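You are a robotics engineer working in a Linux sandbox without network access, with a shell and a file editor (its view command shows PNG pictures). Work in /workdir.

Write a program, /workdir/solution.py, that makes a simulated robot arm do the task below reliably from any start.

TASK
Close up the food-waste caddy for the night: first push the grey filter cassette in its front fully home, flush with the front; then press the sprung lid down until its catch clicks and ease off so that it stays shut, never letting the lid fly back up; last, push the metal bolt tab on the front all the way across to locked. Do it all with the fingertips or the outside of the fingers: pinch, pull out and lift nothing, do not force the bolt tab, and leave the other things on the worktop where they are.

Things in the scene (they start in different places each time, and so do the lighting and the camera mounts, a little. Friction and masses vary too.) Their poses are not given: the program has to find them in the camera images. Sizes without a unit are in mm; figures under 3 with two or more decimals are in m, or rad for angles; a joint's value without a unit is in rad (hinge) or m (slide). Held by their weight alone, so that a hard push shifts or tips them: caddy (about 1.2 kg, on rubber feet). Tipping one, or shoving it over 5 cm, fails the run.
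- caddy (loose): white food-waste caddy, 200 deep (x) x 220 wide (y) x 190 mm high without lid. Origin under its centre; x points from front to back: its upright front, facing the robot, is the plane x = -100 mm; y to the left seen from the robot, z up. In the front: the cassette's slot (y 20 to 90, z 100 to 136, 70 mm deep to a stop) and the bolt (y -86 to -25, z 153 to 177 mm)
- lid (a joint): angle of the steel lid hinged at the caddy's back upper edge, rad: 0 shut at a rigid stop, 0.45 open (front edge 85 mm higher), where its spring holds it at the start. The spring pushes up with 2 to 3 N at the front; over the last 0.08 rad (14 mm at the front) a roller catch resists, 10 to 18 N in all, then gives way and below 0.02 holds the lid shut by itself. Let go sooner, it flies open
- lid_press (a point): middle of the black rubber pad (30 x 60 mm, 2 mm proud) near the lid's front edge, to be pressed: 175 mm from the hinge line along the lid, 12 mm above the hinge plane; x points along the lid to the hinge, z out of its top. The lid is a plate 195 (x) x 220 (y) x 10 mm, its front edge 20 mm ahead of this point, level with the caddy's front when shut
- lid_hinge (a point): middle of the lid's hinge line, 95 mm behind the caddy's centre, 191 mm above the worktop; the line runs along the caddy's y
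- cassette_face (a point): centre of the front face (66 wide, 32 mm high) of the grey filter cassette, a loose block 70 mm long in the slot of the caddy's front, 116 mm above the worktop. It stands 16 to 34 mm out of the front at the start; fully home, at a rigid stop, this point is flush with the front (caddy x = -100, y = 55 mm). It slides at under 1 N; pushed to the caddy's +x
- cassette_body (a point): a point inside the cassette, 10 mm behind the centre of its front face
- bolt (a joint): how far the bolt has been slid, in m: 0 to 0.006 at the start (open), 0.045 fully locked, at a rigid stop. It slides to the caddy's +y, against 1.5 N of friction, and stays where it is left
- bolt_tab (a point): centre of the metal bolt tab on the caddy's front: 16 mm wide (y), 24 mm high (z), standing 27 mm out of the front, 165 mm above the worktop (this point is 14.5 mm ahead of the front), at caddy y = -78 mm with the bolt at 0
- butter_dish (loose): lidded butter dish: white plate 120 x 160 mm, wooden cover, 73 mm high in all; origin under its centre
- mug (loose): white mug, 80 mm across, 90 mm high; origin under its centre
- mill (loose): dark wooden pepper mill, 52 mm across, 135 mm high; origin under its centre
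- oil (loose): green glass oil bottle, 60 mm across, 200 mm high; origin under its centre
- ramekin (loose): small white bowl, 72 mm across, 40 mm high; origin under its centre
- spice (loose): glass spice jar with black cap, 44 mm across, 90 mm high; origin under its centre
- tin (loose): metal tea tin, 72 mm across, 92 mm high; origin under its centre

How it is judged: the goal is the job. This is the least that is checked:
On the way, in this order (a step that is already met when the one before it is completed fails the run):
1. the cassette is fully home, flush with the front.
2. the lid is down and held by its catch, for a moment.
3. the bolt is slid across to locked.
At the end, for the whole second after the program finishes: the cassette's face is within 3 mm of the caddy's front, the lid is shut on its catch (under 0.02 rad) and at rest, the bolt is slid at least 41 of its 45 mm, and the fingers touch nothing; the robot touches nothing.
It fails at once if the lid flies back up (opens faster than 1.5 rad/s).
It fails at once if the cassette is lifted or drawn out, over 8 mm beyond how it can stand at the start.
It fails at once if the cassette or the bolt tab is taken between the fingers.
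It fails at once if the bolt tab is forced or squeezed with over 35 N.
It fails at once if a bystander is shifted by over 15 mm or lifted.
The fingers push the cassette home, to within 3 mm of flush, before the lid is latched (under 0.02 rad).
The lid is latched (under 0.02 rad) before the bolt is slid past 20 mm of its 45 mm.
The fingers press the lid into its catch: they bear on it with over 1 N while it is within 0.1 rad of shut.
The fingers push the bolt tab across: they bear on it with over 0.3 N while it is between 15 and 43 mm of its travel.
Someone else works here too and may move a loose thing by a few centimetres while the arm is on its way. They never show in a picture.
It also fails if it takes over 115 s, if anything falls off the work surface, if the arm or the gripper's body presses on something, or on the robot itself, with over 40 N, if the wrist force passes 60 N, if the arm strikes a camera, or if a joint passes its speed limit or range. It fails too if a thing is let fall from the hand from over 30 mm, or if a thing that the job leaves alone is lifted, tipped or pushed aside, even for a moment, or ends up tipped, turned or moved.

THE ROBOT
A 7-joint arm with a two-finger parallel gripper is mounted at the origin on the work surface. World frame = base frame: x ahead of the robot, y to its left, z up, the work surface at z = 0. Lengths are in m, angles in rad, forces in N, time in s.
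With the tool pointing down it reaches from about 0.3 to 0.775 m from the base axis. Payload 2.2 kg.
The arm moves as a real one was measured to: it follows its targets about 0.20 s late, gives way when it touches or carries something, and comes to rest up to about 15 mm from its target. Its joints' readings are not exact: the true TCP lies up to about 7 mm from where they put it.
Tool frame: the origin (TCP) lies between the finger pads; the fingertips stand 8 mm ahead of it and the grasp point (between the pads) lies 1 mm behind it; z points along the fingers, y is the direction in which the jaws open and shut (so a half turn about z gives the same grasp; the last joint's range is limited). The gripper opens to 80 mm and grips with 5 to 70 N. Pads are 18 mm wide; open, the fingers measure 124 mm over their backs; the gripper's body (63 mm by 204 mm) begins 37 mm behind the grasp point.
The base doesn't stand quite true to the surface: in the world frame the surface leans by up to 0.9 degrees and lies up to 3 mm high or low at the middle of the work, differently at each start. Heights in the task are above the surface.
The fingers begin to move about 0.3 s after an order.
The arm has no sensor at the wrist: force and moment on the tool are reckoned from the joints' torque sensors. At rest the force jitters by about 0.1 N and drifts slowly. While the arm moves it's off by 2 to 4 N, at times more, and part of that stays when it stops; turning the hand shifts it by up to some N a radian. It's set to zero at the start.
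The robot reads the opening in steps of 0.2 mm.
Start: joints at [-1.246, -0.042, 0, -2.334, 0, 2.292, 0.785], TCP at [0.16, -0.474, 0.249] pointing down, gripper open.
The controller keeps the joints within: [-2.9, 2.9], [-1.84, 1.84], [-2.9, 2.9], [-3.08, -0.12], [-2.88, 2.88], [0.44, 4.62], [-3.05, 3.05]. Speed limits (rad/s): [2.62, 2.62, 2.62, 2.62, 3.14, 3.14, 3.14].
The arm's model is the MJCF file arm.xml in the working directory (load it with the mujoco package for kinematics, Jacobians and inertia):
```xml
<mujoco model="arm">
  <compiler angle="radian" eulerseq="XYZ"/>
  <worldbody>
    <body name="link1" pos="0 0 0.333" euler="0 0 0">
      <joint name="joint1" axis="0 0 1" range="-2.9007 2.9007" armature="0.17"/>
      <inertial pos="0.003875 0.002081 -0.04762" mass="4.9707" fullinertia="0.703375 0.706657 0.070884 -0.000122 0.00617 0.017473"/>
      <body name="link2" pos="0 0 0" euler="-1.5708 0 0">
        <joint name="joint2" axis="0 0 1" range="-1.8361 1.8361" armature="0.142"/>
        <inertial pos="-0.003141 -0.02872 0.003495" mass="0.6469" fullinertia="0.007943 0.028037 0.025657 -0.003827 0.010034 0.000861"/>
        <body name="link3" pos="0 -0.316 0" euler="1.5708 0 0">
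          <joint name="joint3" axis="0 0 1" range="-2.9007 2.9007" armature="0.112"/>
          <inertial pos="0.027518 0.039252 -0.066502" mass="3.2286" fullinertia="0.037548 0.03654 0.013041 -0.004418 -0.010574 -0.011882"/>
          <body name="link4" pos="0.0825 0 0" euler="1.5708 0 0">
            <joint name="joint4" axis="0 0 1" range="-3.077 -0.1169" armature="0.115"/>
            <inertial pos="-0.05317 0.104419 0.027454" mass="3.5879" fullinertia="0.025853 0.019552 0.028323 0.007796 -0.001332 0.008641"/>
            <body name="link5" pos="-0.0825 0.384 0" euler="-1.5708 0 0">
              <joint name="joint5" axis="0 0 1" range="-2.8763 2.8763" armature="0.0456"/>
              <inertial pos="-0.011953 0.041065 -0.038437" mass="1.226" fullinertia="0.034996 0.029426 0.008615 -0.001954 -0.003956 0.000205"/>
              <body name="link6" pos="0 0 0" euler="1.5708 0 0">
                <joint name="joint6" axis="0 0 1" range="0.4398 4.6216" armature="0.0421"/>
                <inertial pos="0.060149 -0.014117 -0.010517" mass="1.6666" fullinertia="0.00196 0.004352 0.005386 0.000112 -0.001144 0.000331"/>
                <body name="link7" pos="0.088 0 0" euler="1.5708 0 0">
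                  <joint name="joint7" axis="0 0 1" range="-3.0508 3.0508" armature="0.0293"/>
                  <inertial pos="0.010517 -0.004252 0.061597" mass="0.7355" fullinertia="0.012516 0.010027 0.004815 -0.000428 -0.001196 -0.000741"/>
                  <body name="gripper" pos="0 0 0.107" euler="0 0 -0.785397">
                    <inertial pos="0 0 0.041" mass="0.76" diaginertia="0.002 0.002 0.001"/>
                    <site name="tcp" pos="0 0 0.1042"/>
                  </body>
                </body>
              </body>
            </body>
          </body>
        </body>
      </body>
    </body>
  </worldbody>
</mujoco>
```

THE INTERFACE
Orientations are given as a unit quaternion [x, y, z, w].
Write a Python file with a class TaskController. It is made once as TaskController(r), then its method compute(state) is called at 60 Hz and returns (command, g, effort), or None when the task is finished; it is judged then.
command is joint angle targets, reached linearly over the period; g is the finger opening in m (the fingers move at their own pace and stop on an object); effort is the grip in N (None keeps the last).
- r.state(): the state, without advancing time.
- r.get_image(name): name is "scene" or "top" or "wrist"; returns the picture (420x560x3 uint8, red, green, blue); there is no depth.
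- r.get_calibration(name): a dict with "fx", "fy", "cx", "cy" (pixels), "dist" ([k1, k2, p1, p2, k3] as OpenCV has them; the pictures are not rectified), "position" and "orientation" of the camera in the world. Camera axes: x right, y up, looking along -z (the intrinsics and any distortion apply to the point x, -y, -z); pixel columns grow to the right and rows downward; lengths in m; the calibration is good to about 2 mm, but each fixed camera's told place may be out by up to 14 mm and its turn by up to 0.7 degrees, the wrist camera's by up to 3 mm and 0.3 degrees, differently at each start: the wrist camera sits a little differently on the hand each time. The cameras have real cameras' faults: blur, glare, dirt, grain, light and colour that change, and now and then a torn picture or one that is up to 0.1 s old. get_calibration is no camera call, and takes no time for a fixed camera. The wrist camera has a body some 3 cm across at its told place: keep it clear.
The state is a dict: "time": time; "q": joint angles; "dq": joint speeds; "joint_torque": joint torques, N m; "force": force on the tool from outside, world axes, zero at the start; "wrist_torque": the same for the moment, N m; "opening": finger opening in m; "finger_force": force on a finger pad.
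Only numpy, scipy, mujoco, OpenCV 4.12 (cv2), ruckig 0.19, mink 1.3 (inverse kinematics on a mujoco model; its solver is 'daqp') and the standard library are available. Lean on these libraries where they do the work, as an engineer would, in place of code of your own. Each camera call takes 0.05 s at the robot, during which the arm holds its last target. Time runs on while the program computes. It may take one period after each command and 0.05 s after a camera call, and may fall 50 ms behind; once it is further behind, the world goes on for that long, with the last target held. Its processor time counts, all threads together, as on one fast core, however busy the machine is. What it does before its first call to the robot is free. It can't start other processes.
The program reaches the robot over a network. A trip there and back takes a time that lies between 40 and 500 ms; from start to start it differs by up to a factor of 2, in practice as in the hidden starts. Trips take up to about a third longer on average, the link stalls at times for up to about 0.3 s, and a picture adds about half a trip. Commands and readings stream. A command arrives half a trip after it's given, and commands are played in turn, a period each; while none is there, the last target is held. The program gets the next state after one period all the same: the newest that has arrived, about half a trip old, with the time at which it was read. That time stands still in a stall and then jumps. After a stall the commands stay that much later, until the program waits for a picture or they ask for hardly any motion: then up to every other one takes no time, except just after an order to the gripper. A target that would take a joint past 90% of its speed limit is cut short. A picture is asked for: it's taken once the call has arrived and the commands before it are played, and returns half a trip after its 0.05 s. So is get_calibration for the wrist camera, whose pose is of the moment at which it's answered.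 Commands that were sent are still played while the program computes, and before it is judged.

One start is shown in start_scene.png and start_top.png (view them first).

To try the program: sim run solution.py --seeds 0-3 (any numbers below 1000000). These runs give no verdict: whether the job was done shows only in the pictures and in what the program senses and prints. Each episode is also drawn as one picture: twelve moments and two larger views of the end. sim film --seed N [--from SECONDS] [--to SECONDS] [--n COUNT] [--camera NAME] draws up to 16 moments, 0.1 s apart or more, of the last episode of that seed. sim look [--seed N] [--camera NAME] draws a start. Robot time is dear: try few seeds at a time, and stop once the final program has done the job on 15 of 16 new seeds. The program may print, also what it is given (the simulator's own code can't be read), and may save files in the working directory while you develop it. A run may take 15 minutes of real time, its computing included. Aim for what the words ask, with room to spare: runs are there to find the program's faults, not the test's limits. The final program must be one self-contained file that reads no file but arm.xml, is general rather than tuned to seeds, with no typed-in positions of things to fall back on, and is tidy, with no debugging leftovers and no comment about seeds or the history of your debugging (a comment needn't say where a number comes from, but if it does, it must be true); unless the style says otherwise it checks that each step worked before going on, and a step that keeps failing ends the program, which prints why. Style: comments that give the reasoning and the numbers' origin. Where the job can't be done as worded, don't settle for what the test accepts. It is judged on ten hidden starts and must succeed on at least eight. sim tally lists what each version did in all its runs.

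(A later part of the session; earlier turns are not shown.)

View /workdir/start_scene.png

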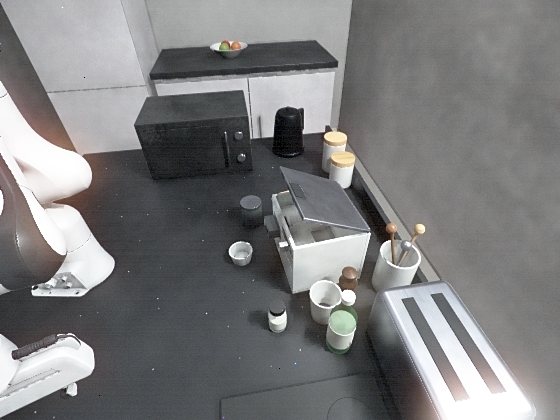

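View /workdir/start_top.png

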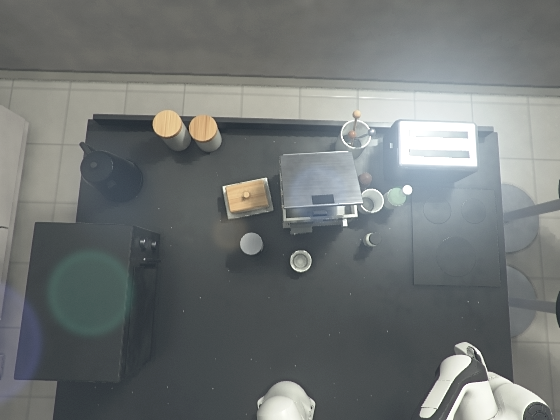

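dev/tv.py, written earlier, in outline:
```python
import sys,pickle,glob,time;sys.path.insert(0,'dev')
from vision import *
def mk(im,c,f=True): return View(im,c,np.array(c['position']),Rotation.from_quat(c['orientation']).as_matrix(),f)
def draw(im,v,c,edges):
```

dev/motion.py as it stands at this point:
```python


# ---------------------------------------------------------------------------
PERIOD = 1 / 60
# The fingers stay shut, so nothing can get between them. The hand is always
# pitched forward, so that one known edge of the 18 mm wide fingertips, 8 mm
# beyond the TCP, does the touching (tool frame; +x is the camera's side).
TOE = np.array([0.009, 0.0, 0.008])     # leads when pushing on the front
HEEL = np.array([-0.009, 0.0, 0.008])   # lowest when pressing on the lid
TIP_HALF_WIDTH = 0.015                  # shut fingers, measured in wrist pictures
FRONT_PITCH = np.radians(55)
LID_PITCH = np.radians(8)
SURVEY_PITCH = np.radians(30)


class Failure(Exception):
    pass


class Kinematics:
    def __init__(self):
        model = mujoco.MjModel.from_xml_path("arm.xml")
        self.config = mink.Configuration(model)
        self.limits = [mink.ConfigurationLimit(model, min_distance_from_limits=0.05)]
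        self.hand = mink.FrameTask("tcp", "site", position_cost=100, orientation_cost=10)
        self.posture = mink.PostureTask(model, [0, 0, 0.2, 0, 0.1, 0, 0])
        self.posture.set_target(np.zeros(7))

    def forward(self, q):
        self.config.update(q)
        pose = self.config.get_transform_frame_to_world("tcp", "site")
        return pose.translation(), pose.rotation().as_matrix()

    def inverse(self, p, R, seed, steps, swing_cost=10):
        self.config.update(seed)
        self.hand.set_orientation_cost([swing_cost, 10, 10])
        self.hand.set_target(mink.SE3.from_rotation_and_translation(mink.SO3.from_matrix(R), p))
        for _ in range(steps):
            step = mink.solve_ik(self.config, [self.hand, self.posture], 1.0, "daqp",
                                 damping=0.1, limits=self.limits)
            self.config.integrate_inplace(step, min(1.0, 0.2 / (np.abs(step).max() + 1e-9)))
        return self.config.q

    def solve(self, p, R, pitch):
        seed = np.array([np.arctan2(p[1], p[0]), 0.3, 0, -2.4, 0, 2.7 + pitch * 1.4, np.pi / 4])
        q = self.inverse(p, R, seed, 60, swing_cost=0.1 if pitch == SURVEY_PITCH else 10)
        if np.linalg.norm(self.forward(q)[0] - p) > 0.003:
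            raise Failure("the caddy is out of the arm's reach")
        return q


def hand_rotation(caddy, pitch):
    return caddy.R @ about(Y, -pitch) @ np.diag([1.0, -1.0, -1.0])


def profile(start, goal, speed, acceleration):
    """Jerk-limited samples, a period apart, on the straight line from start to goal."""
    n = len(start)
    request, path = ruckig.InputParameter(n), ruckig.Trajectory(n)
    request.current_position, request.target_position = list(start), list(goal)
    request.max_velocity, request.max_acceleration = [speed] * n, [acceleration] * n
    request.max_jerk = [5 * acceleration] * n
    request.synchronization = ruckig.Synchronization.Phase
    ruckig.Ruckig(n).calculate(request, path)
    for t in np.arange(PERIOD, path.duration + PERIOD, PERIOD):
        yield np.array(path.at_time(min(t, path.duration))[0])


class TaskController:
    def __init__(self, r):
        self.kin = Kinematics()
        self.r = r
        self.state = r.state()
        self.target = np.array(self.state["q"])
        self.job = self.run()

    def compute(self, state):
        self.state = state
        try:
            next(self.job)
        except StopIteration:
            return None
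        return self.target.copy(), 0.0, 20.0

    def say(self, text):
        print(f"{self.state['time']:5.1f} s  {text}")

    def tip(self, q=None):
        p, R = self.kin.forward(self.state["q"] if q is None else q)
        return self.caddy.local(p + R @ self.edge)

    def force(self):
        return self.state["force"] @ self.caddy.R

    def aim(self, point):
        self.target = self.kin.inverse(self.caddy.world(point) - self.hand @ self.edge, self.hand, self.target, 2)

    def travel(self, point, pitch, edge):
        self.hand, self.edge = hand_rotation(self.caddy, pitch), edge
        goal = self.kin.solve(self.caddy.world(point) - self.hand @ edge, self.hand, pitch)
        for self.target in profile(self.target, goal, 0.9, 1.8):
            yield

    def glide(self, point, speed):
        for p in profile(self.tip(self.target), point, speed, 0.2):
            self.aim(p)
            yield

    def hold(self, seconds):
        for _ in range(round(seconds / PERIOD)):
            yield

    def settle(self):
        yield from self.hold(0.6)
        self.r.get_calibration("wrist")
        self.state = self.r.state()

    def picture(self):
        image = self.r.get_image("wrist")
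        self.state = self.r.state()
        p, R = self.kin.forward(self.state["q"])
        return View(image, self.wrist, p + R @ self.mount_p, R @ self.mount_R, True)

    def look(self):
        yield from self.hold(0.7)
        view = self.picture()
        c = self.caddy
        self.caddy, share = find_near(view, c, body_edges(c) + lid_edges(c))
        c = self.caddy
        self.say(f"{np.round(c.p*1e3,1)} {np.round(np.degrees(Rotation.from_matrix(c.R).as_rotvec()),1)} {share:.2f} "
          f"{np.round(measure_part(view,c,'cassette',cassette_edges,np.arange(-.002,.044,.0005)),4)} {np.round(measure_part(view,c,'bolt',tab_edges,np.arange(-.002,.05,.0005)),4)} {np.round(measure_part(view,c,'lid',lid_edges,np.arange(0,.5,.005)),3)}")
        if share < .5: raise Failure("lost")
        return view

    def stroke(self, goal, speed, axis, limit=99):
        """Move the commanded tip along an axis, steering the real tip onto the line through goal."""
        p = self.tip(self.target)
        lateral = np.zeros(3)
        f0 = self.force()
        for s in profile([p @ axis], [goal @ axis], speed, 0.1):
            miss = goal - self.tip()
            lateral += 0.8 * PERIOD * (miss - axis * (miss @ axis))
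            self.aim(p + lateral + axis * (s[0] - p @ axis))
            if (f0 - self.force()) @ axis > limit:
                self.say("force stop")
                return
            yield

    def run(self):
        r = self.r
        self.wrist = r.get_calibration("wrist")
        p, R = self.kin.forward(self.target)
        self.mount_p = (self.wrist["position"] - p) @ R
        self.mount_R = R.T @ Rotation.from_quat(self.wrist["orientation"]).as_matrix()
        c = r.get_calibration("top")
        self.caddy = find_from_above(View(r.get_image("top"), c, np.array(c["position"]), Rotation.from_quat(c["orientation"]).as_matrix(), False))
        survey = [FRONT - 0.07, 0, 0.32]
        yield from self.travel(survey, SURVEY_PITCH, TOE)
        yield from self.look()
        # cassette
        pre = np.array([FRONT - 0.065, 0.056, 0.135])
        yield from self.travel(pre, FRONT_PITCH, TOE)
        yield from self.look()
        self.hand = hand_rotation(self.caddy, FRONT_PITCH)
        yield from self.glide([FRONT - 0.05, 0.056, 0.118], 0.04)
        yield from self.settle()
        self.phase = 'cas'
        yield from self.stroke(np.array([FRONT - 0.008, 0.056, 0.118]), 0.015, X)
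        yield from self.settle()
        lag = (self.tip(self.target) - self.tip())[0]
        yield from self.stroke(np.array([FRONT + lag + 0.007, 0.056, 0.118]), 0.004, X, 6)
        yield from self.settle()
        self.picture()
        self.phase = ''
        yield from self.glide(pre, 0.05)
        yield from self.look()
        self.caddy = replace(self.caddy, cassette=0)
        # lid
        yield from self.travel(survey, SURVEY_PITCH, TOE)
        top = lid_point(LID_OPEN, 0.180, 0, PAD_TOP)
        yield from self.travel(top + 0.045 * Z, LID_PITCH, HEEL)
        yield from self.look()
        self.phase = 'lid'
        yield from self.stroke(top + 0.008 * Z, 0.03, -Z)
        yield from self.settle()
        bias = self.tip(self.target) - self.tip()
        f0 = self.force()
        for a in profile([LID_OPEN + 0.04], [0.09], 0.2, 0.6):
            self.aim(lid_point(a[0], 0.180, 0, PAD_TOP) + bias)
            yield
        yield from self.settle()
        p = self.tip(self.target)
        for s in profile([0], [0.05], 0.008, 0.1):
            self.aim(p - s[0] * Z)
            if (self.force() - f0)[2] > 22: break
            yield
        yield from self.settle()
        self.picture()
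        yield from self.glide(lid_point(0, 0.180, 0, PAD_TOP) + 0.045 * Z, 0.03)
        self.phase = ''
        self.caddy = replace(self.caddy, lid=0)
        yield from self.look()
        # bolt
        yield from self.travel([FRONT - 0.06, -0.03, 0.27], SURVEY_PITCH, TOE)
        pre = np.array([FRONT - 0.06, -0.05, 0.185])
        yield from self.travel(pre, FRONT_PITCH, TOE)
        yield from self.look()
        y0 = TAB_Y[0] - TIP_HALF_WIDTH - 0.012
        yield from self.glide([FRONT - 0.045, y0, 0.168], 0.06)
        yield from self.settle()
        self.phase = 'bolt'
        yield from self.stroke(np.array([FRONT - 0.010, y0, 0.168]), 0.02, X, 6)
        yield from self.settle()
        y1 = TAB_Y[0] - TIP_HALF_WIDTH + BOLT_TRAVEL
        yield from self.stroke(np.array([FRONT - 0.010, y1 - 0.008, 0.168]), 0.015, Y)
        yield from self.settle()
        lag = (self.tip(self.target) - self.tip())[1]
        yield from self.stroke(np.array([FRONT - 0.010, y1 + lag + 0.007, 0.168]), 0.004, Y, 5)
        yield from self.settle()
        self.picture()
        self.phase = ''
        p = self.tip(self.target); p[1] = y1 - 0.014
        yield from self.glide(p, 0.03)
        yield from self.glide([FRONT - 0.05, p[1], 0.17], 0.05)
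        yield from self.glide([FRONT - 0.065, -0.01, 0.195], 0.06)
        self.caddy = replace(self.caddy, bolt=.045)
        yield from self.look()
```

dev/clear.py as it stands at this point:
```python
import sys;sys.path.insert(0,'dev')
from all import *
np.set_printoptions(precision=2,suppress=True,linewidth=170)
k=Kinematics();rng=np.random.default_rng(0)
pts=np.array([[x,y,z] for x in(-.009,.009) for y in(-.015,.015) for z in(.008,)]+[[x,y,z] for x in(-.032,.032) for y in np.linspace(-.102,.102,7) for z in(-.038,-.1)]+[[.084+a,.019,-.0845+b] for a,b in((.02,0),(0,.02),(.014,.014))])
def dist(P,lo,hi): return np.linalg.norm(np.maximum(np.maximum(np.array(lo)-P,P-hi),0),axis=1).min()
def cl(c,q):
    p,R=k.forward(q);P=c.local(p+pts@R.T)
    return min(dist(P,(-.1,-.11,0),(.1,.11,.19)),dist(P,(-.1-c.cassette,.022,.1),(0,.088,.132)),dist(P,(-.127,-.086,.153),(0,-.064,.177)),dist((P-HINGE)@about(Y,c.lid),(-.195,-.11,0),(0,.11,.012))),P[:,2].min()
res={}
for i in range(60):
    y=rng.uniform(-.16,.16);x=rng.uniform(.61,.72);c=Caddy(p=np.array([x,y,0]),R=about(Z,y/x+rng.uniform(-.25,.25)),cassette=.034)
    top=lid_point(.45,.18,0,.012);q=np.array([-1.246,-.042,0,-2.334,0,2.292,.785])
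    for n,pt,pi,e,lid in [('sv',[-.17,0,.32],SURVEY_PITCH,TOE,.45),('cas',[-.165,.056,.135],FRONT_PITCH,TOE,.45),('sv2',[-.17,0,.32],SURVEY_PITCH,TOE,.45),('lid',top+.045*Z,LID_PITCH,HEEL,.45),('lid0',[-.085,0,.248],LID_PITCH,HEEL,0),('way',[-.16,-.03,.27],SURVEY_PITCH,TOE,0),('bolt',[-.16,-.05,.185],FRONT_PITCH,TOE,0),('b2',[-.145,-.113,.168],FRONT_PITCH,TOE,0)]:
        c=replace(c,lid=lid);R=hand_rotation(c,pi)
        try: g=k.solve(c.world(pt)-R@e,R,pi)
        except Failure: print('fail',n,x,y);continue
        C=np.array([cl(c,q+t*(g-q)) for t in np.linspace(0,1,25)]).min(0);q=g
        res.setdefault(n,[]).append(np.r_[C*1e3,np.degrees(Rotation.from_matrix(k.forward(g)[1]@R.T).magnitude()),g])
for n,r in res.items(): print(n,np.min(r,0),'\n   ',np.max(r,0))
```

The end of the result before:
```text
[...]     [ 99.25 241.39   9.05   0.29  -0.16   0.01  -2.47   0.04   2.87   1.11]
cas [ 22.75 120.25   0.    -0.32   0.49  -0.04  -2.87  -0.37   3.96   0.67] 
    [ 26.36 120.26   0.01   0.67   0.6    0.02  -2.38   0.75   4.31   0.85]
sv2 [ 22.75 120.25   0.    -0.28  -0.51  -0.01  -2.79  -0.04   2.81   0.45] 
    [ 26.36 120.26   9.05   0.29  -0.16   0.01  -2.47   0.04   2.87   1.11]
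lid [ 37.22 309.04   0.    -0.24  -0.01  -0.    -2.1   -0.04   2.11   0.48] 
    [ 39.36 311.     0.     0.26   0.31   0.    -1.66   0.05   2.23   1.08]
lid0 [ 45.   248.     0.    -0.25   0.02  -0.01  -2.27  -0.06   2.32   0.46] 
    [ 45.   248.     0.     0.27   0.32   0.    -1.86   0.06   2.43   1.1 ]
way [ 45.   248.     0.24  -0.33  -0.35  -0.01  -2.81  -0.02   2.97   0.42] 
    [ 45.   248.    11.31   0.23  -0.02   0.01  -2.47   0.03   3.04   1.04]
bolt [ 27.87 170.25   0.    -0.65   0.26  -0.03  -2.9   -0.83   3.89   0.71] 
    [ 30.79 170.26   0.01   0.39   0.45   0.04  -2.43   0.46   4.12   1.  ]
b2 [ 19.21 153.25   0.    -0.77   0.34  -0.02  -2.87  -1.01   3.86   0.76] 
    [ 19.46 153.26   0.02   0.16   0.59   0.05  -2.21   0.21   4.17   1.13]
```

```bash
cd /workdir; python - <<'E'
s=open('dev/motion.py').read()
s=s.replace('''    def inverse(self, p, R, seed, steps, swing_cost=10):
        self.config.update(seed)
''','''    def inverse(self, p, R, seed, steps, swing_cost=10, rest=np.zeros(7)):
        self.config.update(seed)
        self.posture.set_target(rest)
''').replace("        self.posture.set_target(np.zeros(7))\n","")
s=s.replace('''        return q


def hand''','''        return q

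    def path(self, start, goal):
        middle = (start + goal) / 2
        on_line = (self.forward(start)[0] + self.forward(goal)[0]) / 2
        bend = self.inverse(on_line, self.forward(middle)[1], middle, 10, swing_cost=1, rest=middle) - middle
        span = np.abs(goal - start).max() + 1e-6
        for s in profile([0], [1], 0.9 / span, 1.8 / span):
            yield start + s * (goal - start) + 4 * s * (1 - s) * bend


def hand''')
s=s.replace("for self.target in profile(self.target, goal, 0.9, 1.8):","for self.target in self.kin.path(self.target, goal):")
open('dev/motion.py','w').write(s)
s=open('dev/clear.py').read()
s=s.replace("[cl(c,q+t*(g-q)) for t in np.linspace(0,1,25)]).min(0);q=g","[cl(c,u) for u in list(k.path(q,g))[::5]]).min(0);U=np.array(list(k.path(q,g)));C=np.r_[C,abs(np.diff(U,axis=0)).max()*60e-3,len(U)/60e3,U[:,3].min()/1e3];q=g")
open('dev/clear.py','w').write(s)
E
cat dev/vision.py dev/motion.py > dev/all.py; python dev/clear.py
```

```text
sv [ 97.88 241.39   0.9    1.78  -2.94   0.    -0.28  -0.51  -0.01  -2.79  -0.04   2.81   0.45] 
    [ 99.75 241.39   1.     2.42  -2.63   9.05   0.29  -0.16   0.01  -2.47   0.04   2.87   1.11]
cas [ 30.32 120.25   0.9    1.93  -2.97   0.    -0.32   0.49  -0.04  -2.87  -0.37   3.96   0.67] 
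    [ 31.15 120.32   0.96   2.38  -2.58   0.01   0.67   0.6    0.02  -2.38   0.75   4.31   0.85]
sv2 [ 30.33 120.25   0.9    1.93  -2.97   0.    -0.28  -0.51  -0.01  -2.79  -0.04   2.81   0.45] 
    [ 31.14 120.26   0.96   2.38  -2.58   9.05   0.29  -0.16   0.01  -2.47   0.04   2.87   1.11]
lid [ 36.5  309.04   0.92   1.48  -2.79   0.    -0.24  -0.01  -0.    -2.1   -0.04   2.11   0.48] 
    [ 37.01 311.     0.96   1.62  -2.47   0.     0.26   0.31   0.    -1.66   0.05   2.23   1.08]
lid0 [ 45.07 248.07   0.45   0.9   -2.27   0.    -0.25   0.02  -0.01  -2.27  -0.06   2.32   0.46] 
    [ 45.11 248.11   0.46   0.92  -1.86   0.     0.27   0.32   0.    -1.86   0.06   2.43   1.1 ]
way [ 45.   248.     0.83   1.33  -2.81   0.24  -0.33  -0.35  -0.01  -2.81  -0.02   2.97   0.42] 
    [ 45.   248.     0.9    1.47  -2.47  11.31   0.23  -0.02   0.01  -2.47   0.03   3.04   1.04]
bolt [ 33.58 170.25   0.9    1.7   -2.93   0.    -0.65   0.26  -0.03  -2.9   -0.83   3.89   0.71] 
    [ 33.96 170.29   1.01   1.97  -2.55   0.01   0.39   0.45   0.04  -2.43   0.46   4.12   1.  ]
b2 [ 20.29 153.25   0.42   0.88  -2.9    0.    -0.77   0.34  -0.02  -2.87  -1.01   3.86   0.76] 
    [ 20.62 153.28   0.55   1.02  -2.43   0.02   0.16   0.59   0.05  -2.21   0.21   4.17   1.13]
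```

```bash
cd /workdir; cat dev/vision.py dev/motion.py dev/logger.py > dev/try.py; sim run dev/try.py --seeds 1
cat > dev/show.py <<'E'
import sys,pickle;sys.path.insert(0,'dev')
from tv import *
top,pics,log=pickle.load(open(f'dev/logs/{int(sys.argv[1]):03d}.pkl','rb'))
st=int(sys.argv[2]) if len(sys.argv)>2 else 0
if st:
  for l in log[::st]:
    if l[1] and (len(sys.argv)<4 or l[1] in sys.argv[3]): print(f'{l[0]:.2f}',l[1],l[2]*1e3,l[3]*1e3,l[4])
im=[p[1][...,::-1] for p in pics];im+=[im[0]*0]*(-len(im)%3)
cv2.imwrite('/tmp/w.png',np.vstack([np.hstack(im[i:i+3]) for i in range(0,len(im),3)]))
E
python dev/show.py 0 10
```

View /tmp/w.png

```text
seed 1: ran (80.87 s, 3.95 s of it while the program computed)
  peaks (forces smoothed over 0.04 s; joint_speed as a share of its limit): {'wrist_N': 23.05, 'joint_speed': 0.35}
  printed:
      5.2 s  [661.8 120.7   7.5] [ 0.  -0.4 10.2] 0.93 [0.0275 0.4696] [0.0035 0.4243] [0.45  0.662]
      9.3 s  [657.  130.8   4.5] [ 1.2  0.2 10.9] 0.89 [0.0285 0.6198] [0.0035 0.1768] [0. 0.]
     26.3 s  [657.  130.4   4.4] [ 1.2  0.2 10.9] 0.90 [5.000e-04 5.758e-01] [0.03   0.0698] [0. 0.]
     31.9 s  [662.2 115.8   3.5] [-0.3 -0.   9.2] 0.98 [-0.002  0.   ] [-0.002  0.   ] [0.45  0.739]
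     51.4 s  [662.4 116.4   2.6] [-0.5 -0.   9.5] 1.00 [0.0435 0.0579] [0.003 0.393] [0.    0.729]
     56.4 s  [658.  129.5   5.2] [ 0.8  0.  11. ] 0.99 [-5.000e-04  5.808e-01] [0.0035 0.5721] [0.    0.782]
     78.8 s  [654.6 133.    4.6] [0.8 0.2 9.2] 0.99 [0.     0.4631] [0.044  0.5753] [0.    0.773]
    log 0
seed 1 drawn, picture: /workdir/pics/film_4_1.png
1 run
11.77 cas [-149.8   56.4  118.1] [-153.5   52.5  117.3] [-1.5  3.4  2.4]
11.93 cas [-148.1   56.8  118.2] [-153.5   52.5  117.3] [-1.6  3.3  2.4]
12.10 cas [-145.6   57.3  118.2] [-153.5   52.5  117.3] [-1.5  3.2  2.4]
12.27 cas [-143.1   57.8  118.3] [-153.5   52.6  117.3] [-1.6  3.2  2.5]
12.43 cas [-140.6   58.2  118.4] [-153.1   52.8  117.6] [-2.1  3.6  3.2]
12.60 cas [-138.1   58.6  118.4] [-151.5   53.4  118.5] [-2.5  5.5  3. ]
12.77 cas [-135.6   58.9  118.3] [-149.3   53.9  119.3] [-3.9  5.5  2. ]
12.93 cas [-133.1   59.1  118.1] [-147.1   54.4  119.8] [-1.7  5.1  0.9]
13.10 cas [-130.6   59.3  117.8] [-144.7   54.9  120.3] [-2.7  4.9  1.2]
13.27 cas [-128.1   59.4  117.5] [-142.5   55.4  120.4] [-2.   5.2  1.9]
13.43 cas [-125.6   59.5  117.1] [-140.    55.8  120.3] [-1.8  4.9  2.6]
13.60 cas [-123.1   59.4  116.9] [-137.5   56.3  120.1] [-1.9  4.4  1.5]
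13.77 cas [-120.6   59.4  116.6] [-135.1   56.8  119.8] [-1.2  5.3 -0.4]
13.93 cas [-118.1   59.2  116.4] [-132.8   57.2  119.4] [-2.8  5.6 -0.5]
14.10 cas [-115.6   59.   116.2] [-130.4   57.7  119.1] [-2.6  5.2  1.5]
14.27 cas [-113.1   58.8  116.1] [-128.    58.1  118.8] [-2.1  5.2  1.7]
14.43 cas [-110.6   58.5  116. ] [-125.7   58.6  118.6] [-3.6  5.1  0.6]
14.60 cas [-108.5   58.1  115.9] [-123.5   58.9  118.5] [-1.8  5.8  1.1]
14.76 cas [-108.    57.7  115.9] [-121.2   59.   118.5] [-2.7  5.1  1.8]
14.93 cas [-108.    57.7  115.9] [-118.6   59.   118.5] [-4.   6.4  2.2]
15.10 cas [-108.    57.7  115.9] [-116.2   58.9  118.4] [-3.9  3.2  2.8]
15.27 cas [-108.    57.7  115.9] [-114.3   58.7  118.3] [-2.8  5.3  0.5]
15.86 cas [-108.    57.6  115.9] [-113.7   58.6  117.9] [-3.1  4.6  0.8]
16.02 cas [-107.5   57.2  115.9] [-113.7   58.6  117.9] [-3.2  4.5  0.9]
16.19 cas [-106.8   56.9  115.9] [-113.7   58.5  117.9] [-3.2  4.4  0.9]
16.36 cas [-106.2   56.5  115.9] [-113.7   58.6  117.9] [-3.2  4.5  0.9]
16.52 cas [-105.5   56.2  115.9] [-113.7   58.5  117.9] [-3.3  4.8  1. ]
16.69 cas [-104.8   55.9  115.9] [-113.3   58.3  117.9] [-3.8  4.9  2. ]
16.86 cas [-104.2   55.6  115.9] [-112.6   58.1  117.9] [-3.4  5.7  1.8]
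17.02 cas [-103.5   55.3  115.9] [-112.    57.9  117.9] [-4.1  4.7  1.9]
17.19 cas [-102.8   55.1  115.9] [-111.3   57.5  118. ] [-3.2  6.7  2. ]
17.36 cas [-102.2   54.9  115.9] [-110.7   57.1  118. ] [-2.5  5.8  1.2]
17.52 cas [-101.5   54.8  116. ] [-110.    56.8  118. ] [-2.8  5.4  1.7]
17.69 cas [-100.8   54.7  116. ] [-109.4   56.5  118. ] [-2.8  6.2  0.9]
17.86 cas [-100.2   54.7  116. ] [-108.7   56.2  118. ] [-2.   7.3  2.5]
18.02 cas [-99.5  54.7 116. ] [-108.1   56.   118. ] [-3.4  7.   1.9]
18.19 cas [-98.8  54.7 116. ] [-107.5   55.9  118. ] [-2.8  5.4  2.7]
18.36 cas [-98.2  54.7 116. ] [-106.8   55.9  118. ] [-3.2  4.9  2.9]
18.52 cas [-97.5  54.7 116. ] [-106.2   55.9  118. ] [-3.8  5.3  2.5]
18.68 cas [-96.8  54.7 116. ] [-105.5   55.9  118. ] [-2.8  4.8  2. ]
18.86 cas [-96.2  54.7 116. ] [-104.8   55.9  118. ] [-2.6  4.1  1.9]
19.02 cas [-95.5  54.8 116. ] [-104.2   55.9  118. ] [-3.   3.3  1.8]
19.19 cas [-94.8  54.8 116. ] [-103.5   55.9  118. ] [-3.1  3.6  2.3]
19.36 cas [-94.2  54.8 116. ] [-102.8   55.9  118. ] [-1.4  3.8  1.6]
19.52 cas [-93.5  54.8 116. ] [-102.2   55.9  118. ] [-2.4  2.9  1.2]
19.69 cas [-92.8  54.8 116. ] [-101.5   55.9  118. ] [-3.8  3.8  1.9]
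19.85 cas [-92.2  54.8 116. ] [-100.9   55.9  118. ] [-3.5  3.1  0.9]
20.02 cas [-91.5  54.9 116. ] [-100.2   55.9  118. ] [-3.4  3.7  1.3]
20.19 cas [-90.8  54.9 116. ] [-99.5  55.9 118. ] [-3.4  4.2  1.4]
20.36 cas [-90.2  54.9 116. ] [-98.8  55.8 118. ] [-3.8  4.8  0.1]
20.52 cas [-89.5  54.9 116. ] [-98.4  55.9 118. ] [-3.4  4.2  0.6]
20.69 cas [-88.8  54.9 116. ] [-98.4  55.9 117.9] [-4.1  3.4  1.5]
20.86 cas [-88.2  55.  116. ] [-98.3  55.9 117.9] [-4.7  3.4  1.5]
21.02 cas [-87.5  55.  116. ] [-98.2  55.9 117.9] [-5.   3.4  1.9]
21.19 cas [-87.3  55.  116. ] [-98.1  55.9 117.9] [-5.1  3.   2. ]
21.36 cas [-87.3  55.  116. ] [-98.1  55.9 117.9] [-5.9  3.2  2.3]
21.52 cas [-87.3  55.  116. ] [-98.   55.9 117.9] [-6.3  3.5  2.8]
21.69 cas [-87.3  55.  116. ] [-98.   55.9 117.8] [-6.6  3.4  3.1]
32.44 lid [-63.6   4.8 326. ] [-66.6   6.8 322.6] [-0.5  4.1  0.6]
32.61 lid [-62.9   3.9 324.8] [-66.6   6.8 322.6] [-0.6  4.1  0.6]
32.77 lid [-62.3   3.  321. ] [-66.6   6.8 322.6] [-0.7  4.2  0.6]
32.94 lid [-61.6   2.1 316. ] [-66.6   6.8 322.6] [-0.6  4.2  0.7]
33.11 lid [-61.    1.2 311. ] [-66.6   6.4 322.6] [-1.   4.3  0.1]
33.27 lid [-60.4   0.4 306. ] [-66.6   5.4 321.5] [0.8 5.2 1.3]
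33.44 lid [-59.8  -0.2 301. ] [-66.6   4.2 318. ] [0.8 5.4 1.3]
33.61 lid [-59.1  -0.7 296. ] [-66.7   3.2 313.3] [0.5 5.8 1.7]
33.77 lid [-58.5  -1.1 291.3] [-66.7   2.3 308.8] [3.5 5.7 1.8]
33.93 lid [-57.9  -1.3 288.6] [-65.7   1.6 304.8] [1.4 5.  2.3]
34.11 lid [-57.5  -1.5 288.1] [-64.1   0.9 300.2] [1.8 5.3 2.4]
34.27 lid [-57.5  -1.5 288.1] [-62.5   0.4 295.5] [0.8 4.2 2.9]
34.44 lid [-57.5  -1.5 288.1] [-61.1   0.  291.2] [1.1 4.6 2.7]
34.61 lid [-57.5  -1.5 288.1] [-60.4  -0.2 288.5] [1.2 5.2 3. ]
35.22 lid [-55.5  -1.1 286.4] [-60.1  -0.4 288. ] [1.4 5.1 2.3]
35.38 lid [-56.   -1.1 285.6] [-60.1  -0.4 288. ] [1.3 5.  2.2]
35.55 lid [-57.9  -1.1 282.5] [-60.1  -0.4 288. ] [1.2 5.  2.2]
35.72 lid [-60.7  -1.1 277.6] [-60.1  -0.4 288. ] [0.7 5.2 3. ]
35.88 lid [-63.5  -1.1 272.2] [-59.6  -0.4 286.9] [0.7 5.7 2.4]
36.05 lid [-66.1  -1.1 266.8] [-59.2  -0.4 285.5] [1.  4.9 3.5]
36.22 lid [-68.5  -1.1 261.3] [-59.3  -0.4 283.1] [1.2 5.9 3. ]
36.38 lid [-70.8  -1.1 255.7] [-60.5  -0.5 278.7] [1.7 5.  5. ]
36.55 lid [-72.8  -1.1 250.1] [-61.8  -0.5 275.2] [2.  5.  3.5]
36.71 lid [-74.7  -1.1 244.4] [-63.9  -0.6 270.2] [1.  4.9 6.1]
36.88 lid [-76.4  -1.1 238.6] [-66.6  -0.6 264. ] [-1.1  4.1  5.4]
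37.05 lid [-77.9  -1.1 232.8] [-69.1  -0.5 258.4] [1.  4.1 6. ]
37.22 lid [-79.2  -1.1 226.9] [-71.3  -0.5 253.1] [1.6 4.8 4.5]
37.38 lid [-80.1  -1.1 221.9] [-73.3  -0.4 248.1] [2.6 6.5 3.3]
37.55 lid [-80.5  -1.1 219.5] [-75.1  -0.4 243.5] [2.4 4.7 3.8]
37.72 lid [-80.5  -1.1 219.2] [-76.6  -0.3 238.4] [2.7 5.2 4.8]
37.88 lid [-80.5  -1.1 219.2] [-78.1  -0.3 232.7] [2.8 7.2 4.6]
38.05 lid [-80.5  -1.1 219.2] [-79.2  -0.2 227.9] [2.6 6.2 4.4]
38.22 lid [-80.5  -1.1 219.2] [-79.6  -0.2 225.7] [3.2 5.4 4.3]
38.82 lid [-80.5  -1.1 219.2] [-79.7  -0.2 225.5] [4.  5.  4.4]
38.99 lid [-80.5  -1.1 218.4] [-79.7  -0.2 225.5] [4.1 5.  4.4]
39.16 lid [-80.5  -1.1 217. ] [-79.7  -0.2 225.5] [4.  5.1 4.5]
39.33 lid [-80.5  -1.1 215.7] [-79.7  -0.2 225.5] [4.  5.1 4.4]
39.49 lid [-80.5  -1.1 214.4] [-79.7  -0.2 225.5] [3.8 5.2 4.5]
39.66 lid [-80.5  -1.1 213. ] [-79.8  -0.2 225. ] [3.7 5.7 4.7]
39.83 lid [-80.5  -1.1 211.7] [-80.   -0.2 223.8] [2.1 6.  3.3]
39.99 lid [-80.5  -1.1 210.4] [-80.2  -0.1 222.3] [1.3 5.9 4.5]
40.16 lid [-80.5  -1.1 209. ] [-80.5  -0.1 221. ] [1.4 5.6 5.5]
40.33 lid [-80.5  -1.1 207.7] [-80.7  -0.1 219.6] [0.3 6.3 4. ]
40.49 lid [-80.5  -1.1 206.4] [-80.7  -0.1 219.2] [-0.4  6.9  6.6]
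40.66 lid [-80.5  -1.1 205. ] [-80.7  -0.1 219.1] [-0.2  6.9  7.7]
40.83 lid [-80.5  -1.1 203.7] [-80.7  -0.1 219. ] [-0.6  7.1  8.2]
40.99 lid [-80.5  -1.1 202.4] [-80.7  -0.1 218.9] [-0.7  6.7  9.4]
41.16 lid [-80.5  -1.1 201. ] [-80.7  -0.1 218.8] [-1.3  6.6 10.5]
41.33 lid [-80.5  -1.1 199.7] [-80.7  -0.1 218.7] [-1.9  7.  11.9]
41.49 lid [-80.5  -1.1 198.4] [-80.7  -0.1 218.6] [-2.6  7.1 12.9]
41.65 lid [-80.5  -1.1 197. ] [-80.7  -0.1 218.5] [-3.3  7.2 14.1]
41.83 lid [-80.5  -1.1 195.7] [-80.7  -0.1 218.5] [-4.2  6.7 15.4]
41.99 lid [-80.5  -1.1 194.4] [-80.7  -0.1 218.4] [-4.   7.2 15.6]
42.16 lid [-80.5  -1.1 193. ] [-80.7  -0.1 218.3] [-4.9  7.1 17.2]
42.33 lid [-80.5  -1.1 191.7] [-80.6  -0.1 218.2] [-5.6  7.1 18.4]
42.49 lid [-80.5  -1.1 190.4] [-80.6  -0.1 218.1] [-6.2  7.3 19.1]
42.66 lid [-80.5  -1.1 189. ] [-80.6  -0.  218.1] [-6.6  7.4 19.6]
42.83 lid [-80.5  -1.1 187.7] [-80.7  -0.  217.9] [-6.4  6.5 17.8]
42.99 lid [-80.5  -1.1 186.4] [-81.   -0.  216.8] [-4.4  6.1 16.9]
43.15 lid [-80.5  -1.1 185. ] [-81.2   0.  215.4] [-3.   6.4 14.9]
43.33 lid [-80.5  -1.1 183.7] [-81.9   0.1 210.7] [0.4 5.4 8.3]
43.49 lid [-80.5  -1.1 182.4] [-82.5   0.1 201.9] [-7.8  4.9 19.6]
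43.66 lid [-80.5  -1.1 181. ] [-82.5   0.1 202.7] [-2.1  5.   9.4]
43.83 lid [-80.5  -1.1 179.7] [-82.5   0.1 202.7] [-1.5  4.7  9.7]
43.99 lid [-80.5  -1.1 178.4] [-82.6   0.1 202.6] [-1.8  4.7 10.6]
44.15 lid [-80.5  -1.1 177. ] [-82.6   0.1 202.5] [-2.2  4.8 11.7]
44.33 lid [-80.5  -1.1 175.7] [-82.6   0.1 202.4] [-2.7  4.9 12.3]
44.49 lid [-80.5  -1.1 174.4] [-82.6   0.1 202.3] [-3.6  5.1 13.5]
44.66 lid [-80.5  -1.1 173. ] [-82.6   0.1 202.2] [-3.9  4.8 13.7]
44.82 lid [-80.5  -1.1 171.7] [-82.5   0.1 202.2] [-4.4  4.7 14.4]
44.99 lid [-80.5  -1.1 170.4] [-82.6   0.1 202. ] [-5.1  4.3 16. ]
45.16 lid [-80.5  -1.1 169.3] [-82.5   0.2 202. ] [-5.9  4.2 17.2]
45.33 lid [-80.5  -1.1 169.2] [-82.5   0.2 201.9] [-6.1  4.5 18.3]
45.49 lid [-80.5  -1.1 169.2] [-82.6   0.2 201.8] [-6.4  4.6 19.2]
45.66 lid [-80.5  -1.1 169.2] [-82.5   0.2 201.7] [-7.2  4.4 20. ]
45.83 lid [-80.5  -1.1 169.2] [-82.5   0.2 201.7] [-7.4  4.  20.4]
47.11 lid [-80.6  -1.1 169.5] [-82.6   0.2 201.7] [-7.5  4.  20.5]
47.27 lid [-80.7  -1.1 172.6] [-82.5   0.2 201.7] [-7.6  4.  20.4]
47.44 lid [-81.   -1.  177.5] [-82.5   0.2 201.7] [-7.7  4.  20.5]
47.61 lid [-81.3  -0.9 182.5] [-82.5   0.2 201.7] [-7.6  3.9 20.4]
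47.77 lid [-81.6  -0.9 187.5] [-82.5   0.2 201.7] [-7.4  4.1 20.2]
47.94 lid [-81.9  -0.8 192.5] [-82.5   0.2 201.9] [-6.5  4.4 18.2]
48.11 lid [-82.1  -0.7 197.5] [-82.4   0.2 202.2] [-5.7  4.7 16.3]
48.27 lid [-82.4  -0.7 202.5] [-82.4   0.2 202.4] [-5.   4.5 14.1]
48.44 lid [-82.7  -0.6 207.5] [-82.3   0.2 202.7] [-4.1  4.8 11.6]
48.60 lid [-83.   -0.5 212.5] [-82.3   0.2 202.9] [-3.6  4.8  9.2]
48.77 lid [-83.3  -0.4 217.5] [-82.3   0.2 203.1] [-1.6  5.1  6.1]
48.94 lid [-83.6  -0.4 222.5] [-82.3   0.2 203.3] [0.4 4.2 3.9]
49.11 lid [-83.8  -0.3 227.5] [-82.2   0.2 203.6] [2.7 3.8 1.2]
49.27 lid [-84.1  -0.2 232.5] [-81.6   0.2 205.2] [ 1.4  5.2 -0.3]
49.44 lid [-84.4  -0.2 237.5] [-81.2   0.2 209.4] [ 1.8  4.2 -1.2]
49.61 lid [-84.7  -0.1 242.5] [-81.3   0.3 214.9] [2.5 5.1 1.3]
49.77 lid [-84.9  -0.  246.9] [-81.6   0.3 220. ] [ 2.4  3.5 -0.2]
49.94 lid [-85.  -0. 248.] [-81.9   0.4 225.3] [ 1.2  4.6 -0.6]
59.43 bolt [-145.  -113.   168.1] [-149.  -113.7  166.7] [-2.1  5.3  1.1]
59.60 bolt [-143.7 -112.9  168.3] [-149.  -113.7  166.7] [-2.1  5.4  0.9]
59.77 bolt [-140.7 -112.8  168.4] [-149.  -113.7  166.7] [-2.3  5.3  0.9]
59.92 bolt [-137.3 -112.7  168.6] [-149.  -113.7  166.7] [-2.1  5.3  0.9]
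60.10 bolt [-134.  -112.6  168.8] [-148.9 -113.7  166.8] [-3.1  5.3  0.3]
60.27 bolt [-130.7 -112.5  168.9] [-147.7 -113.7  167.6] [-3.3  5.2  1.1]
60.43 bolt [-127.3 -112.4  168.9] [-145.1 -113.7  168.6] [-3.   4.7  1. ]
60.60 bolt [-124.  -112.3  168.7] [-142.2 -113.8  169.3] [-2.4  5.8  0.5]
60.77 bolt [-120.7 -112.2  168.5] [-139.1 -114.   169.8] [-3.5  5.8  0.6]
60.92 bolt [-117.3 -112.   168.3] [-136.2 -114.2  169.9] [-2.6  6.2  1.4]
61.10 bolt [-114.  -111.8  168. ] [-132.8 -114.5  169.9] [-4.2  4.6  1.3]
61.27 bolt [-111.1 -111.6  167.8] [-129.6 -114.8  169.9] [-2.2  5.7  0.6]
61.43 bolt [-110.  -111.4  167.5] [-126.5 -114.9  169.7] [-3.3  4.3  1.1]
61.60 bolt [-110.  -111.3  167.4] [-123.2 -114.6  169.4] [-1.9  5.   2. ]
61.77 bolt [-110.  -111.3  167.4] [-119.9 -114.2  169.2] [-3.1  5.1  1.6]
61.93 bolt [-110.  -111.3  167.4] [-117.2 -113.9  168.9] [-2.3  5.   2.7]
62.10 bolt [-110.  -111.3  167.4] [-116.  -113.6  168.5] [-2.6  5.1  2.1]
62.70 bolt [-109.2 -110.9  167.4] [-115.9 -113.6  168.2] [-1.6  4.9  1.9]
62.87 bolt [-108.4 -108.9  167.4] [-115.9 -113.6  168.1] [-1.5  4.8  1.7]
63.03 bolt [-107.6 -106.4  167.4] [-115.9 -113.6  168.2] [-1.4  4.7  1.7]
63.20 bolt [-106.9 -103.9  167.3] [-115.7 -113.6  168.2] [-1.2  5.2  1.6]
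63.36 bolt [-106.1 -101.4  167.3] [-115.2 -112.9  168.3] [-1.2  3.9  1.3]
63.53 bolt [-105.5  -98.9  167.3] [-114.4 -110.2  168.3] [-1.   3.2  0.9]
63.69 bolt [-105.   -96.4  167.2] [-113.6 -106.9  168.3] [-2.   2.9  1.9]
63.87 bolt [-104.6  -93.9  167.2] [-112.7 -103.4  168.3] [-0.1  4.4  1. ]
64.03 bolt [-104.2  -91.4  167.2] [-112.4 -102.4  168.2] [-2.5  2.7  0.9]
64.20 bolt [-103.9  -88.9  167.1] [-112.  -101.9  168.2] [-4.4  2.3  2.5]
64.36 bolt [-103.7  -86.4  167.1] [-111.5  -99.9  168. ] [-5.4  0.7  3.9]
64.53 bolt [-103.6  -83.9  167.1] [-110.6  -97.   167.8] [-4.7  1.9  3.7]
64.70 bolt [-103.6  -81.4  167.2] [-109.9  -94.3  167.7] [-3.8  2.6  2.3]
64.87 bolt [-103.6  -78.9  167.2] [-109.2  -91.7  167.7] [-3.2  2.7  2.8]
65.03 bolt [-103.8  -76.4  167.3] [-108.4  -89.1  167.7] [-2.1  2.5  2.7]
65.20 bolt [-104.   -73.9  167.3] [-107.7  -86.5  167.7] [-2.9  2.6  1.8]
65.37 bolt [-104.4  -71.4  167.4] [-107.1  -84.2  167.6] [-4.3  2.7  1.7]
65.53 bolt [-104.8  -68.9  167.4] [-106.8  -82.1  167.5] [-5.9  3.   3.6]
65.70 bolt [-105.3  -66.4  167.5] [-106.5  -79.7  167.1] [-7.3  3.4  4.8]
65.87 bolt [-105.7  -64.4  167.6] [-106.3  -77.4  166.8] [-7.5  1.5  5.5]
66.03 bolt [-106.2  -64.   167.8] [-106.1  -75.   166.5] [-6.3  0.5  5.7]
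66.19 bolt [-106.2  -64.   167.8] [-106.1  -72.7  166.4] [-6.5  2.4  7.5]
66.37 bolt [-106.2  -64.   167.8] [-106.1  -70.   166.4] [-7.7  2.4  6.5]
66.53 bolt [-106.2  -64.   167.8] [-106.1  -68.   166.3] [-7.1  2.6  6.7]
67.13 bolt [-106.4  -64.   167.9] [-106.1  -67.7  166.3] [-6.3  3.2  5.6]
67.30 bolt [-107.   -63.4  168.1] [-106.1  -67.7  166.3] [-6.3  3.2  5.6]
67.47 bolt [-107.5  -62.8  168.4] [-106.1  -67.7  166.3] [-6.3  3.1  5.5]
67.63 bolt [-108.   -62.1  168.6] [-106.1  -67.6  166.3] [-6.3  3.1  5.4]
67.79 bolt [-108.5  -61.4  168.8] [-106.1  -67.6  166.3] [-5.8  3.3  5.4]
67.96 bolt [-109.   -60.8  169. ] [-106.2  -67.4  166.4] [-5.   2.8  4.9]
68.13 bolt [-109.5  -60.1  169.2] [-106.2  -66.7  166.4] [-3.8  3.2  5. ]
68.30 bolt [-110.   -59.4  169.5] [-106.3  -66.   166.4] [-4.   3.4  4.8]
68.46 bolt [-110.5  -58.8  169.7] [-106.3  -65.3  166.4] [-3.   2.4  4.7]
68.62 bolt [-111.   -58.1  169.9] [-106.3  -64.6  166.4] [-3.1  1.8  4.7]
68.80 bolt [-111.5  -57.4  170.1] [-106.4  -63.9  166.4] [-4.2  1.9  4.1]
68.97 bolt [-112.   -56.8  170.3] [-106.4  -63.2  166.4] [-4.1  1.5  4.7]
69.13 bolt [-112.5  -56.1  170.5] [-106.5  -62.5  166.4] [-3.2  0.1  5.6]
69.30 bolt [-112.9  -55.4  170.8] [-106.6  -62.2  166.4] [-3.2  0.5  5.6]
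69.47 bolt [-113.4  -54.8  171. ] [-106.6  -62.1  166.4] [-3.2  0.2  5.6]
69.62 bolt [-113.8  -54.1  171.2] [-106.7  -62.1  166.5] [-2.9  0.2  5.1]
69.80 bolt [-114.3  -53.4  171.4] [-106.8  -62.   166.5] [-2.3 -0.2  4.2]
69.97 bolt [-114.7  -52.8  171.6] [-106.8  -62.   166.5] [-1.9 -0.1  4.1]
70.13 bolt [-115.1  -52.1  171.8] [-106.9  -62.   166.6] [-1.2 -0.7  3.8]
70.30 bolt [-115.5  -51.4  172. ] [-107.   -61.9  166.6] [-0.6 -0.7  3.7]
70.47 bolt [-115.9  -50.8  172.1] [-107.   -61.9  166.6] [-0.6 -0.8  2.9]
70.63 bolt [-116.3  -50.1  172.3] [-107.1  -61.9  166.6] [-0.  -1.   2.4]
70.80 bolt [-116.7  -49.4  172.5] [-107.2  -61.9  166.6] [ 0.8 -1.1  1.8]
70.97 bolt [-117.   -48.8  172.7] [-107.3  -61.6  166.6] [ 0.8 -0.8  1.7]
71.13 bolt [-117.4  -48.1  172.9] [-107.7  -60.7  166.6] [ 0.5 -0.8  1.9]
71.30 bolt [-117.6  -47.4  173. ] [-108.2  -59.8  166.6] [ 0.3 -1.3  1. ]
71.47 bolt [-117.9  -46.8  173.2] [-108.6  -58.9  166.6] [ 0.9 -0.7  0.7]
71.63 bolt [-118.   -46.1  173.4] [-109.   -58.1  166.6] [ 2.6 -0.7  1. ]
71.80 bolt [-118.1  -45.5  173.6] [-109.4  -57.4  166.6] [ 2.9 -0.2  1.3]
71.97 bolt [-118.1  -45.4  173.7] [-109.8  -56.7  166.6] [2.4 0.4 1.5]
72.12 bolt [-118.1  -45.4  173.7] [-110.1  -56.   166.6] [ 2.1 -0.3  2.5]
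72.30 bolt [-118.1  -45.4  173.7] [-110.4  -55.3  166.6] [ 0.4 -0.2  2.4]
72.47 bolt [-118.1  -45.4  173.7] [-110.7  -54.7  166.6] [1.  0.3 2.9]
```

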